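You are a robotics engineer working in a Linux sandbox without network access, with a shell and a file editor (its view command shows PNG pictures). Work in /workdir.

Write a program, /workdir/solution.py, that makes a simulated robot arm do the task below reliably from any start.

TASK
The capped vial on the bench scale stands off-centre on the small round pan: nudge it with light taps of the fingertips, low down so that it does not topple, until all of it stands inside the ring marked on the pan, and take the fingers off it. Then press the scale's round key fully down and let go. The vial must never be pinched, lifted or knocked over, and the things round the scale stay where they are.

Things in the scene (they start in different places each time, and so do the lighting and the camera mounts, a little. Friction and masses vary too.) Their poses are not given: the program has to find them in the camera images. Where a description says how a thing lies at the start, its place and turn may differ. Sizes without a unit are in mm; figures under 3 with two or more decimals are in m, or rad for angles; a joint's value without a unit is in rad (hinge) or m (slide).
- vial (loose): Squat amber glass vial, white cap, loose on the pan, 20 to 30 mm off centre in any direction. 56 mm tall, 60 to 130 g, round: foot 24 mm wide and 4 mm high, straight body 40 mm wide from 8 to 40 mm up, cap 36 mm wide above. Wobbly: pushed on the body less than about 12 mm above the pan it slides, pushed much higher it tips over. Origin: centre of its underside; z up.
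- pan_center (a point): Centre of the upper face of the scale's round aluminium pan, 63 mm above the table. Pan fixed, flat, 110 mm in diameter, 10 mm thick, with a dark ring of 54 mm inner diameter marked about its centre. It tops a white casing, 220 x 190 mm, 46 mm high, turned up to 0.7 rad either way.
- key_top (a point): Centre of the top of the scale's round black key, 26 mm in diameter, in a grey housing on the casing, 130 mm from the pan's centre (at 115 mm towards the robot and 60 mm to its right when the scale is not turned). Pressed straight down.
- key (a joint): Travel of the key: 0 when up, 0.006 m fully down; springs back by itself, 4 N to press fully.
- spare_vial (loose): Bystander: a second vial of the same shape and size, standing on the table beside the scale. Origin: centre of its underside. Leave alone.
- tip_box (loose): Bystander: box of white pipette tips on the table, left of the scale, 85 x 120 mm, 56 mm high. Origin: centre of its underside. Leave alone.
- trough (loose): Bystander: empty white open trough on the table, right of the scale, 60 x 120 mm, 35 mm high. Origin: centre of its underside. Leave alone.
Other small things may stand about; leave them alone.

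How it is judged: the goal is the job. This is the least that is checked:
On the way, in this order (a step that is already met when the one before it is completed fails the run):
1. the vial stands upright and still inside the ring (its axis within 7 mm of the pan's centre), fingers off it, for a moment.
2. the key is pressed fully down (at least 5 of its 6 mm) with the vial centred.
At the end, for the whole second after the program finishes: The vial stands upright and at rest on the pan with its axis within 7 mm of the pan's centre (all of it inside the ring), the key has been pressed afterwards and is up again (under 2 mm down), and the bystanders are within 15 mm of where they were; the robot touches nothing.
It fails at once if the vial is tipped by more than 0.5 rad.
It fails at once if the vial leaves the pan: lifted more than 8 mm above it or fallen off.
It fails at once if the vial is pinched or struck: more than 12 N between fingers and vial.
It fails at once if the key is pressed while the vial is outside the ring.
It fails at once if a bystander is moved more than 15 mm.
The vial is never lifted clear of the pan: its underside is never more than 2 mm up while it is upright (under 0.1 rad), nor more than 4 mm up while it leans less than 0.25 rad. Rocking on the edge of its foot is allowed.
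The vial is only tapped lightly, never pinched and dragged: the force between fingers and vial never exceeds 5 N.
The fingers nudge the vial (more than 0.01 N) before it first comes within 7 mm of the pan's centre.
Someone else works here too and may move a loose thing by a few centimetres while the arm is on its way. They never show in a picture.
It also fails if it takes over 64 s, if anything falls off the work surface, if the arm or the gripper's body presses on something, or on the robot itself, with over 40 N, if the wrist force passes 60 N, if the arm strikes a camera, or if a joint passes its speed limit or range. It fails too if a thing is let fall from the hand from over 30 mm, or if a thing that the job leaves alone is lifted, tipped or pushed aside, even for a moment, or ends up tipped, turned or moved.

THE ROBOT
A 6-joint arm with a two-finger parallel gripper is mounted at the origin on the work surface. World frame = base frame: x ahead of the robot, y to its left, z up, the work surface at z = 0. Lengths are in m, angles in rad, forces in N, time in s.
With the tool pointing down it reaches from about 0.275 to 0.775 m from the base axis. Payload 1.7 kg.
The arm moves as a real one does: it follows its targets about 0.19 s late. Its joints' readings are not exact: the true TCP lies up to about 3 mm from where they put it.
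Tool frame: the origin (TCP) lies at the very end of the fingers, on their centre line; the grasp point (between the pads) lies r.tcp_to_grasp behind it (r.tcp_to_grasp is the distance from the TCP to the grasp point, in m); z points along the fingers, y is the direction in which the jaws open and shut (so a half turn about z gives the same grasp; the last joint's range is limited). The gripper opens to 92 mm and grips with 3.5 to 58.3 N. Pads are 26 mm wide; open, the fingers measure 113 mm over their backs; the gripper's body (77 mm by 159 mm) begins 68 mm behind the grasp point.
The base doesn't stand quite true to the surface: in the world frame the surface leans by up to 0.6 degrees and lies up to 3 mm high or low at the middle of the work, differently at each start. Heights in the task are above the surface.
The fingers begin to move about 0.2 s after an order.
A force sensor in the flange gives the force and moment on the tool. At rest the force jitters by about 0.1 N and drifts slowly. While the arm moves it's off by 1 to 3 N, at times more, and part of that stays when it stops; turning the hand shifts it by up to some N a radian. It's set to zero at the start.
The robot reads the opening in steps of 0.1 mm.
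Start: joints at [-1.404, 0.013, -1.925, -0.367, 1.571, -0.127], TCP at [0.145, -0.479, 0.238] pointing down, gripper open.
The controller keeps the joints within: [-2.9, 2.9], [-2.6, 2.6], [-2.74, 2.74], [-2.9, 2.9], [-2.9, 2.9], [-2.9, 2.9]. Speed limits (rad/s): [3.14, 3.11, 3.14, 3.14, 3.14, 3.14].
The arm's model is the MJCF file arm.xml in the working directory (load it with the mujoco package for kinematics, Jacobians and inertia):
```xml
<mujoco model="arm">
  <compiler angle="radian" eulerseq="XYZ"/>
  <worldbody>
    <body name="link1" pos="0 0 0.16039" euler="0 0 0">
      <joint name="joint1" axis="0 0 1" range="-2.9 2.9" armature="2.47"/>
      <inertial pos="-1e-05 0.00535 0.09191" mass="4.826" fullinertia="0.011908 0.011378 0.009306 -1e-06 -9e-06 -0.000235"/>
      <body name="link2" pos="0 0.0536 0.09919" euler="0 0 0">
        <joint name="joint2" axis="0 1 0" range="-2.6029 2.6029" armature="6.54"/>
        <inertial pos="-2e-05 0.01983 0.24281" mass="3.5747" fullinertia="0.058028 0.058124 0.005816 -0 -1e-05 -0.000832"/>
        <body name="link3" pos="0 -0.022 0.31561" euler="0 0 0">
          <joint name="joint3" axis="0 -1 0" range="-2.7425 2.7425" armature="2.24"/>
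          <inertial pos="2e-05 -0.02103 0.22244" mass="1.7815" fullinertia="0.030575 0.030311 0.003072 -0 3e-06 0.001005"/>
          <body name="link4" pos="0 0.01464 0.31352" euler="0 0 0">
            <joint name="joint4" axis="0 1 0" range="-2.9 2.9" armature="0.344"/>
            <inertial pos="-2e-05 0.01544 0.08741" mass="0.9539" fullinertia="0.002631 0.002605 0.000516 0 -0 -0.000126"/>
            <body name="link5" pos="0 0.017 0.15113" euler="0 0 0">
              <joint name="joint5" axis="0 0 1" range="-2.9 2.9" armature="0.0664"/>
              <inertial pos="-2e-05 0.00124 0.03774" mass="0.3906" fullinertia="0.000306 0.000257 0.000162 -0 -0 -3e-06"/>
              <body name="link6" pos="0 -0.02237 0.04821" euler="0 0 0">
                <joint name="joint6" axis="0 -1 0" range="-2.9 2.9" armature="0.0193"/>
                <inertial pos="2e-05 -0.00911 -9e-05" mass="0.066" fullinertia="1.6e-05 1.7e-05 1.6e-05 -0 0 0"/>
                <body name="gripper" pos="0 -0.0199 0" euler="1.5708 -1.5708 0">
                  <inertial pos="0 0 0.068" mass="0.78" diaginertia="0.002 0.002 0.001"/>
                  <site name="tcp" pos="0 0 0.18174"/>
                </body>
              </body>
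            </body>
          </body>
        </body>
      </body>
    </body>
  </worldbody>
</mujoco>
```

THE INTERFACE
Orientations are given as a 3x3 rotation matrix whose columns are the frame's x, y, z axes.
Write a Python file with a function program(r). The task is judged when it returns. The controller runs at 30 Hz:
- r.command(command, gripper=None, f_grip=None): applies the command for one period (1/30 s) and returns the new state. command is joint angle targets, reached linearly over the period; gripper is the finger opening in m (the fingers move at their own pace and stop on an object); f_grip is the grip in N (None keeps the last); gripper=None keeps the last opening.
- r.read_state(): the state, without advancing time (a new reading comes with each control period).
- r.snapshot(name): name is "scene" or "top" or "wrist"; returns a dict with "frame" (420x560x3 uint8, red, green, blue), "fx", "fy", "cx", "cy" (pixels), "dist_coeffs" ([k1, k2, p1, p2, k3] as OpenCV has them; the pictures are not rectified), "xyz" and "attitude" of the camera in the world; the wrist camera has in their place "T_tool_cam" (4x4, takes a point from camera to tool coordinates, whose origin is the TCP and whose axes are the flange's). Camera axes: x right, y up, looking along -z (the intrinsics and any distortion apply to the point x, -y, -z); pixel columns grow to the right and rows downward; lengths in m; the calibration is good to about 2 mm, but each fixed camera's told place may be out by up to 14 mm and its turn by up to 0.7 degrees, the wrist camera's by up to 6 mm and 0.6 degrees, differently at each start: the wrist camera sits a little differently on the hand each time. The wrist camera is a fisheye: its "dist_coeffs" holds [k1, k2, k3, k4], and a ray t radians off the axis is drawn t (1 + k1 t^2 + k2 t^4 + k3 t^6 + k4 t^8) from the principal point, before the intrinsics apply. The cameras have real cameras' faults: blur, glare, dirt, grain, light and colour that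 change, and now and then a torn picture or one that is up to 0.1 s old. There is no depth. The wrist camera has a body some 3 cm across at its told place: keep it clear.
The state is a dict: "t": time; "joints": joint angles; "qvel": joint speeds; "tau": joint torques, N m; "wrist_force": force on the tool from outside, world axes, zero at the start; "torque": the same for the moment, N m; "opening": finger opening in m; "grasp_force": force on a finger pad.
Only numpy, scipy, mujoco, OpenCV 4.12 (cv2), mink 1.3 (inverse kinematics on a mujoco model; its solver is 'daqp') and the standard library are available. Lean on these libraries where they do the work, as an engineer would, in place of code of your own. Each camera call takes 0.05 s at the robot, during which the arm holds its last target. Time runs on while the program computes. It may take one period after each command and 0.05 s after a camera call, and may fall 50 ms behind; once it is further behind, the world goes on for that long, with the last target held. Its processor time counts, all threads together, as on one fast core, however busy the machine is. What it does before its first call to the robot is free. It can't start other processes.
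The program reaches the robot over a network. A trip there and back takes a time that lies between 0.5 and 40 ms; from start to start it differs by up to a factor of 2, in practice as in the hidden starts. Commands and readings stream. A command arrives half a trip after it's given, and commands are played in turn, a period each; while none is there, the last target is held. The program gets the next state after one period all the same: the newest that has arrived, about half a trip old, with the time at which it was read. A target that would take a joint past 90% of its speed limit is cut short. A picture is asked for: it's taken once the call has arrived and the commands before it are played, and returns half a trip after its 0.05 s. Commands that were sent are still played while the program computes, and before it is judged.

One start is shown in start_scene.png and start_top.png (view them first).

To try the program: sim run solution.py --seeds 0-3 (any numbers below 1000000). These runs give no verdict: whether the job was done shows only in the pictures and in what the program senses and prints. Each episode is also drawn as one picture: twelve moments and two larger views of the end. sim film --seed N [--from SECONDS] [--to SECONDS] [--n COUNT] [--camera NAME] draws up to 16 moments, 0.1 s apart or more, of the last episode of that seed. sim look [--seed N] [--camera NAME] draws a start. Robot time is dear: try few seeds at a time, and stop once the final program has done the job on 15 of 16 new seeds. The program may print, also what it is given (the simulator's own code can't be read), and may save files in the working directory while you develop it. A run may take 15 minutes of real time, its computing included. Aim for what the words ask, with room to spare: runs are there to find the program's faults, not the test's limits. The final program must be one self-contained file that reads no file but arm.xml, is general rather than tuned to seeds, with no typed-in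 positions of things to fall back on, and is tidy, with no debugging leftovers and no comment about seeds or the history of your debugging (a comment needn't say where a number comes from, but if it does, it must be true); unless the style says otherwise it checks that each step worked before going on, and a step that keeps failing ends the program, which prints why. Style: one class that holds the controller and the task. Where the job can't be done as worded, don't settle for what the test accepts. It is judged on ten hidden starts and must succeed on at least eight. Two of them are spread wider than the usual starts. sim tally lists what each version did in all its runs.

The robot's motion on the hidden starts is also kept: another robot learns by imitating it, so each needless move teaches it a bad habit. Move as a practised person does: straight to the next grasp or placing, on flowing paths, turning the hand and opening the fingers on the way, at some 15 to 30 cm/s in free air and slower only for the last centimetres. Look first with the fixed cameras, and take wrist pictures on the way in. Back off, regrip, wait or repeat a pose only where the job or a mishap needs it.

View /workdir/start_scene.png

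View /workdir/start_top.png

```bash
cd /workdir; ls -la; sim --help; sim run --help; sim look --help; sim film --help; nproc; python -V
```

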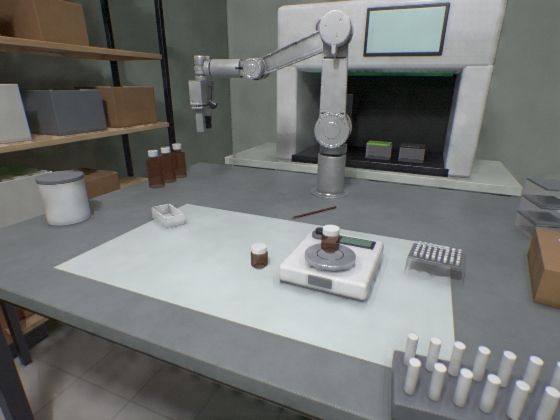

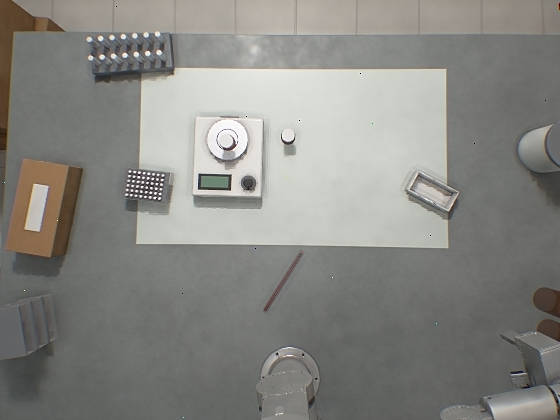

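```text
total 548
drwxr-xr-x  3 agent agent   4096 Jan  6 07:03 .
drwxr-xr-x 23 root  root    4096 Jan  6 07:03 ..
-rw-r--r--  1 agent agent   2080 Jan  1  1970 arm.xml
drwxr-xr-x  2 agent agent   4096 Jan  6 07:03 pics
-rw-r--r--  1 agent agent 287559 Jan  1  1970 start_scene.png
-rw-r--r--  1 agent agent 251822 Jan  1  1970 start_top.png
usage: sim [-h] {run,look,film,tally} ...

positional arguments:
  {run,look,film,tally}

options:
  -h, --help            show this help message and exit
usage: sim run [-h] [--seeds SEEDS] [--film] program

positional arguments:
  program

options:
  -h, --help     show this help message and exit
  --seeds SEEDS
  --film
usage: sim look [-h] [--seed SEED] [--camera CAMERA]

options:
  -h, --help       show this help message and exit
  --seed SEED
  --camera CAMERA
usage: sim film [-h] [--seed SEED] [--from START] [--to STOP] [--n N]
                [--camera CAMERA]

options:
  -h, --help       show this help message and exit
  --seed SEED
  --from START
  --to STOP
  --n N
  --camera CAMERA
4
Python 3.13.15
```

```bash
cd /workdir; mkdir -p dev; cat > dev/probe0.py <<'E'
import numpy as np, pickle, time, os
def program(r):
    s=r.read_state(); print(s, r.tcp_to_grasp, [a for a in dir(r) if a[0]!='_'])
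    d={}
    for n in ['top','scene','wrist']:
        d[n]=r.snapshot(n); print(n,{k:v for k,v in d[n].items() if k!='frame'})
    d['top2']=r.snapshot('top')
    k=0
    while os.path.exists(f'/workdir/dev/s{k}.pkl'):k+=1
    pickle.dump(d,open(f'/workdir/dev/s{k}.pkl','wb'))
E
time sim run dev/probe0.py --seeds 0; ls dev pics; sim look --seed 1 --camera top; sim look --seed 1 --camera wrist; sim tally
```

```text
seed 0: ran (1.56 s)
  peaks (forces smoothed over 0.04 s; joint_speed as a share of its limit): {'wrist_N': 0.02, 'joint_speed': 0.0}
  printed:
    {'t': 0.0, 'joints': array([-1.40380401,  0.01329035, -1.92600598, -0.36720067,  1.57080145,
           -0.12681374]), 'qvel': array([ 0.00056877, -0.00023798, -0.00122089, -0.00099032, -0.00112937,
           -0.00010512]), 'tau': array([-7.90109208e-04, -1.71392672e+01,  1.31150846e+01, -3.21095059e+00,
           -1.30077601e-02,  1.49976831e-02]), 'wrist_force': array([0., 0., 0.]), 'torque': array([-2.98966499e-05, -4.20655416e-04,  2.54458836e-04]), 'grasp_force': 0.0, 'opening': 0.09190999999999999} 0.0115 ['MotionError', 'command', 'read_state', 'snapshot', 'tcp_to_grasp']
    top {'fx': 430.84999999999997, 'fy': 430.84999999999997, 'cx': 278.71250000000003, 'cy': 175.375, 'dist_coeffs': array([ 0.16, -0.22,  0.  ,  0.  ,  0.  ]), 'xyz': array([0.45412234, 0.00481734, 1.21024707]), 'attitude': array([[-0.01303298,  0.99576838, -0.09096966],
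           [-0.99990658, -0.01335355, -0.00291618],
           [-0.0041186 ,  0.09092315,  0.9958494 ]])}
    scene {'fx': 343.11375, 'fy': 342.67625, 'cx': 284.51375, 'cy': 216.36875, 'dist_coeffs': array([-0.04974,  0.06047,  0.00043,  0.00074, -0.02034]), 'xyz': array([1.27944287, 0.32062203, 0.43212787]), 'attitude': array([[-0.3823912 , -0.37531849,  0.84434176],
           [ 0.92379997, -0.17432733,  0.3408865 ],
           [ 0.01925084,  0.91035488,  0.41338044]])}
    wrist {'fx': 370.475, 'fy': 371.40833333333336, 'cx': 279.5, 'cy': 209.5, 'dist_coeffs': array([ 0.36997,  1.08953, -2.08584,  0.91086]), 'T_tool_cam': array([[-4.54373173e-04,  9.58255672e-01,  2.85912331e-01,
             8.18293586e-02],
           [ 9.99999827e-01,  3.28297222e-04,  4.88892589e-04,
            -3.20189605e-03],
           [ 3.74619872e-04,  2.85912504e-01, -9.58255655e-01,
            -1.60298607e-01],
           [ 0.00000000e+00,  0.00000000e+00,  0.00000000e+00,
             1.00000000e+00]])}
1 run
dev:
probe0.py
s0.pkl

pics:
picture: /workdir/pics/look_1.png
picture: /workdir/pics/look_2.png
version 1, dev/probe0.py: 1 runs, on seeds 0; peak wrist force 0 N, highest fall 0 mm, largest shift of a thing to be left alone 0 mm
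The program as it stands hasn't run.

real	0m5.655s
user	0m0.044s
sys	0m0.004s
```

View /workdir/pics/look_1.png

View /workdir/pics/look_2.png

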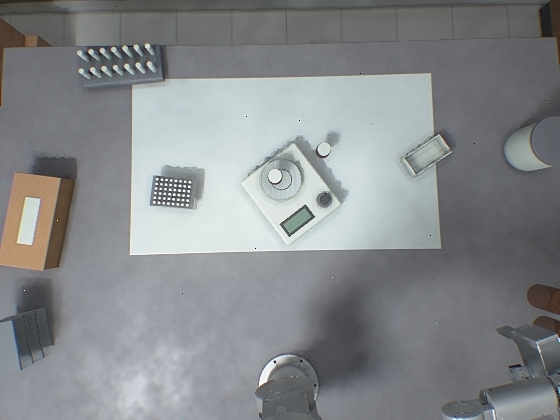

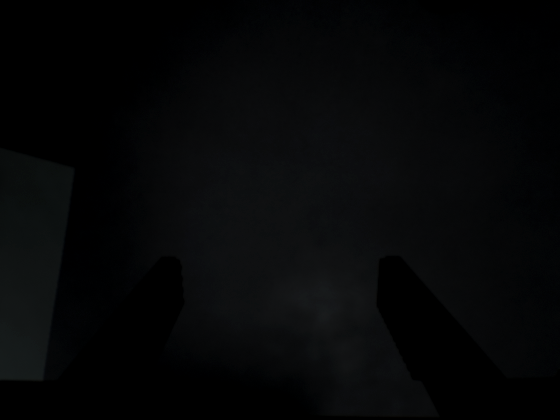

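```bash
cd /workdir; for s in 2 3 4 5 6 7 8 9 10 11 12 13; do sim look --seed $s --camera top; done; python -c "
import cv2,numpy as np,pickle
ims=[cv2.imread(f'pics/look_{i}.png')[40:290,110:460] for i in range(3,15)]
cv2.imwrite('dev/m.png',cv2.resize(np.vstack([np.hstack(ims[i:i+4]) for i in (0,4,8)]),None,fx=1.3,fy=1.3,interpolation=cv2.INTER_CUBIC))
d=pickle.load(open('dev/s0.pkl','rb'))
a=cv2.resize(d['top']['frame'][100:205,180:320],None,fx=4,fy=4,interpolation=cv2.INTER_CUBIC)
b=cv2.resize(d['scene']['frame'][205:310,250:390],None,fx=4,fy=4,interpolation=cv2.INTER_CUBIC)
cv2.imwrite('dev/m2.png',np.hstack([a,b,d['wrist']['frame']])[...,::-1])
"
```

View /workdir/dev/m.png

View /workdir/dev/m2.png

```text
picture: /workdir/pics/look_3.png
picture: /workdir/pics/look_4.png
picture: /workdir/pics/look_5.png
picture: /workdir/pics/look_6.png
picture: /workdir/pics/look_7.png
picture: /workdir/pics/look_8.png
picture: /workdir/pics/look_9.png
picture: /workdir/pics/look_10.png
picture: /workdir/pics/look_11.png
picture: /workdir/pics/look_12.png
picture: /workdir/pics/look_13.png
picture: /workdir/pics/look_14.png
```

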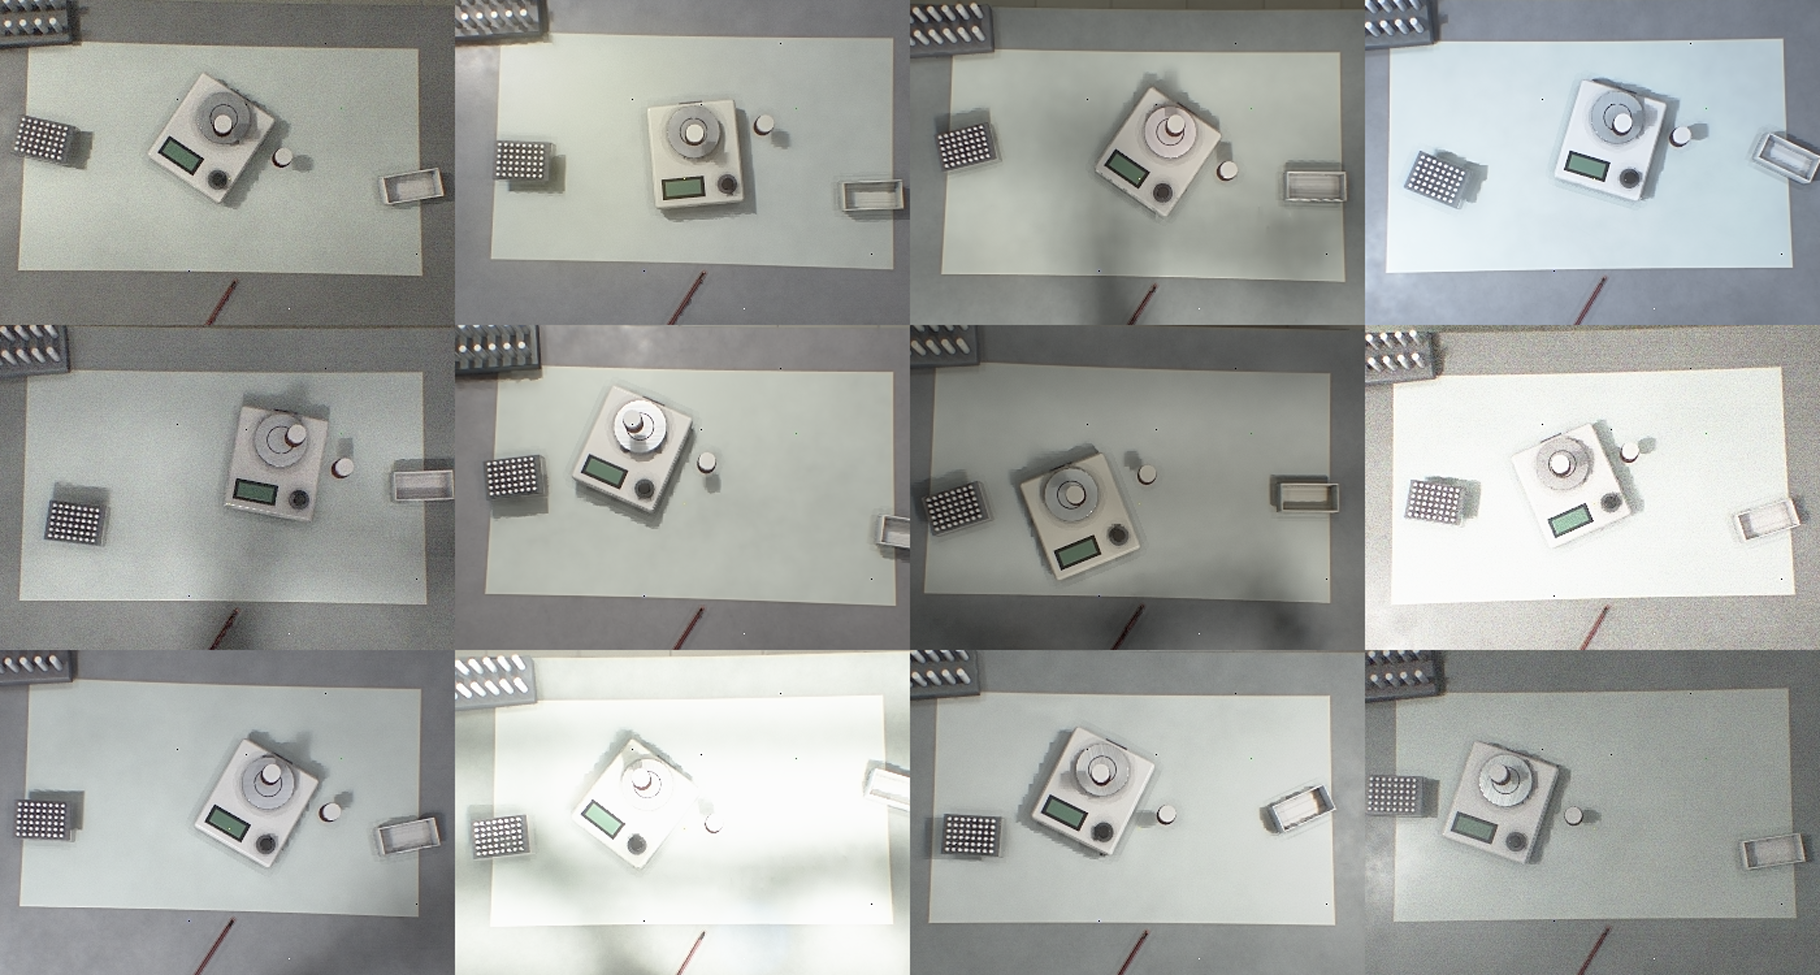

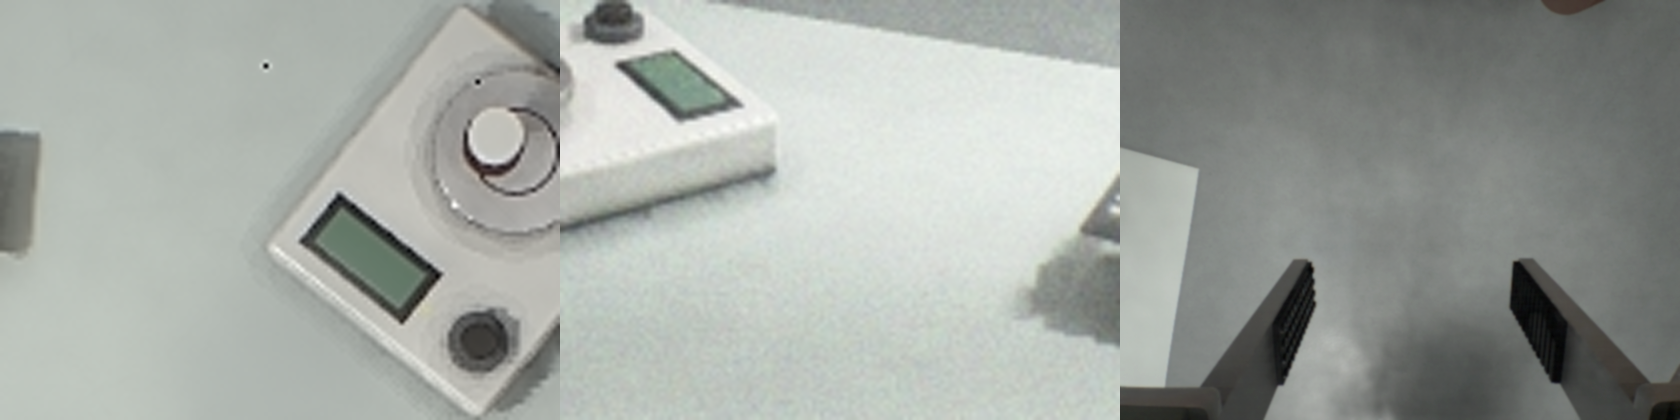

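```bash
cd /workdir; cat > dev/base.py <<'E'
import numpy as np, cv2, mujoco, pickle
M=mujoco.MjModel.from_xml_path('/workdir/arm.xml'); D=mujoco.MjData(M)
def fk(q):
    D.qpos[:]=q; mujoco.mj_kinematics(M,D); T=np.eye(4); T[:3,:3]=D.site_xmat[0].reshape(3,3); T[:3,3]=D.site_xpos[0]; return T
F=np.diag([1.,-1,-1,1])
def camT(s,q=None):
    if 'xyz' in s:
        T=np.eye(4);T[:3,:3]=s['attitude'];T[:3,3]=s['xyz'];return T@F
    return (fk(q) if q is not None else np.eye(4))@s['T_tool_cam']@F
def K(s): return np.array([[s['fx'],0,s['cx']],[0,s['fy'],s['cy']],[0,0,1]])
def proj(s,T,P):
    P=(np.asarray(P,float).reshape(-1,3)-T[:3,3])@T[:3,:3]
    if 'xyz' in s: return cv2.projectPoints(P,np.zeros(3),np.zeros(3),K(s),s['dist_coeffs'])[0][:,0]
    return cv2.fisheye.projectPoints(P[None],np.zeros(3),np.zeros(3),K(s),s['dist_coeffs'])[0][0]
def ray(s,T,uv):
    uv=np.array(uv,float).reshape(-1,1,2)
    n=(cv2.undistortPoints if 'xyz' in s else cv2.fisheye.undistortPoints)(uv,K(s),s['dist_coeffs'])[:,0]
    return np.c_[n,np.ones(len(n))]@T[:3,:3].T
def onz(s,T,uv,z):
    d=ray(s,T,uv); return T[:3,3]+d*((z-T[2,3])/d[:,2:])
E
cd dev; python -c "
from base import *
d=pickle.load(open('s0.pkl','rb'));s=d['top'];T=camT(s)
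print(onz(s,T,[[180+510/4,100+152/4],[180+480/4,100+340/4]],.063), onz(s,T,[[180+495/4,100+135/4]],.119))
print(fk([-1.404, 0.013, -1.925, -0.367, 1.571, -0.127]).round(3))
print(fk([0, 0.013, -1.925, -0.367, 1.571, 0]).round(3))
print(fk([0, 0.013, -1.925, -0.367, 1.571, .5]).round(3))
"
```

```text
[[ 0.65880792 -0.07055205  0.063     ]
 [ 0.53239004 -0.04824828  0.063     ]] [[ 0.65994964 -0.05747776  0.119     ]]
[[ 0.29  -0.957  0.     0.145]
 [-0.957 -0.29   0.    -0.479]
 [-0.    -0.    -1.     0.239]
 [ 0.     0.     0.     1.   ]]
[[ 1.    -0.    -0.     0.496]
 [-0.    -1.     0.     0.063]
 [-0.    -0.    -1.     0.239]
 [ 0.     0.     0.     1.   ]]
[[ 0.878 -0.479 -0.     0.496]
 [-0.479 -0.878  0.     0.063]
 [-0.    -0.    -1.     0.239]
 [ 0.     0.     0.     1.   ]]
```

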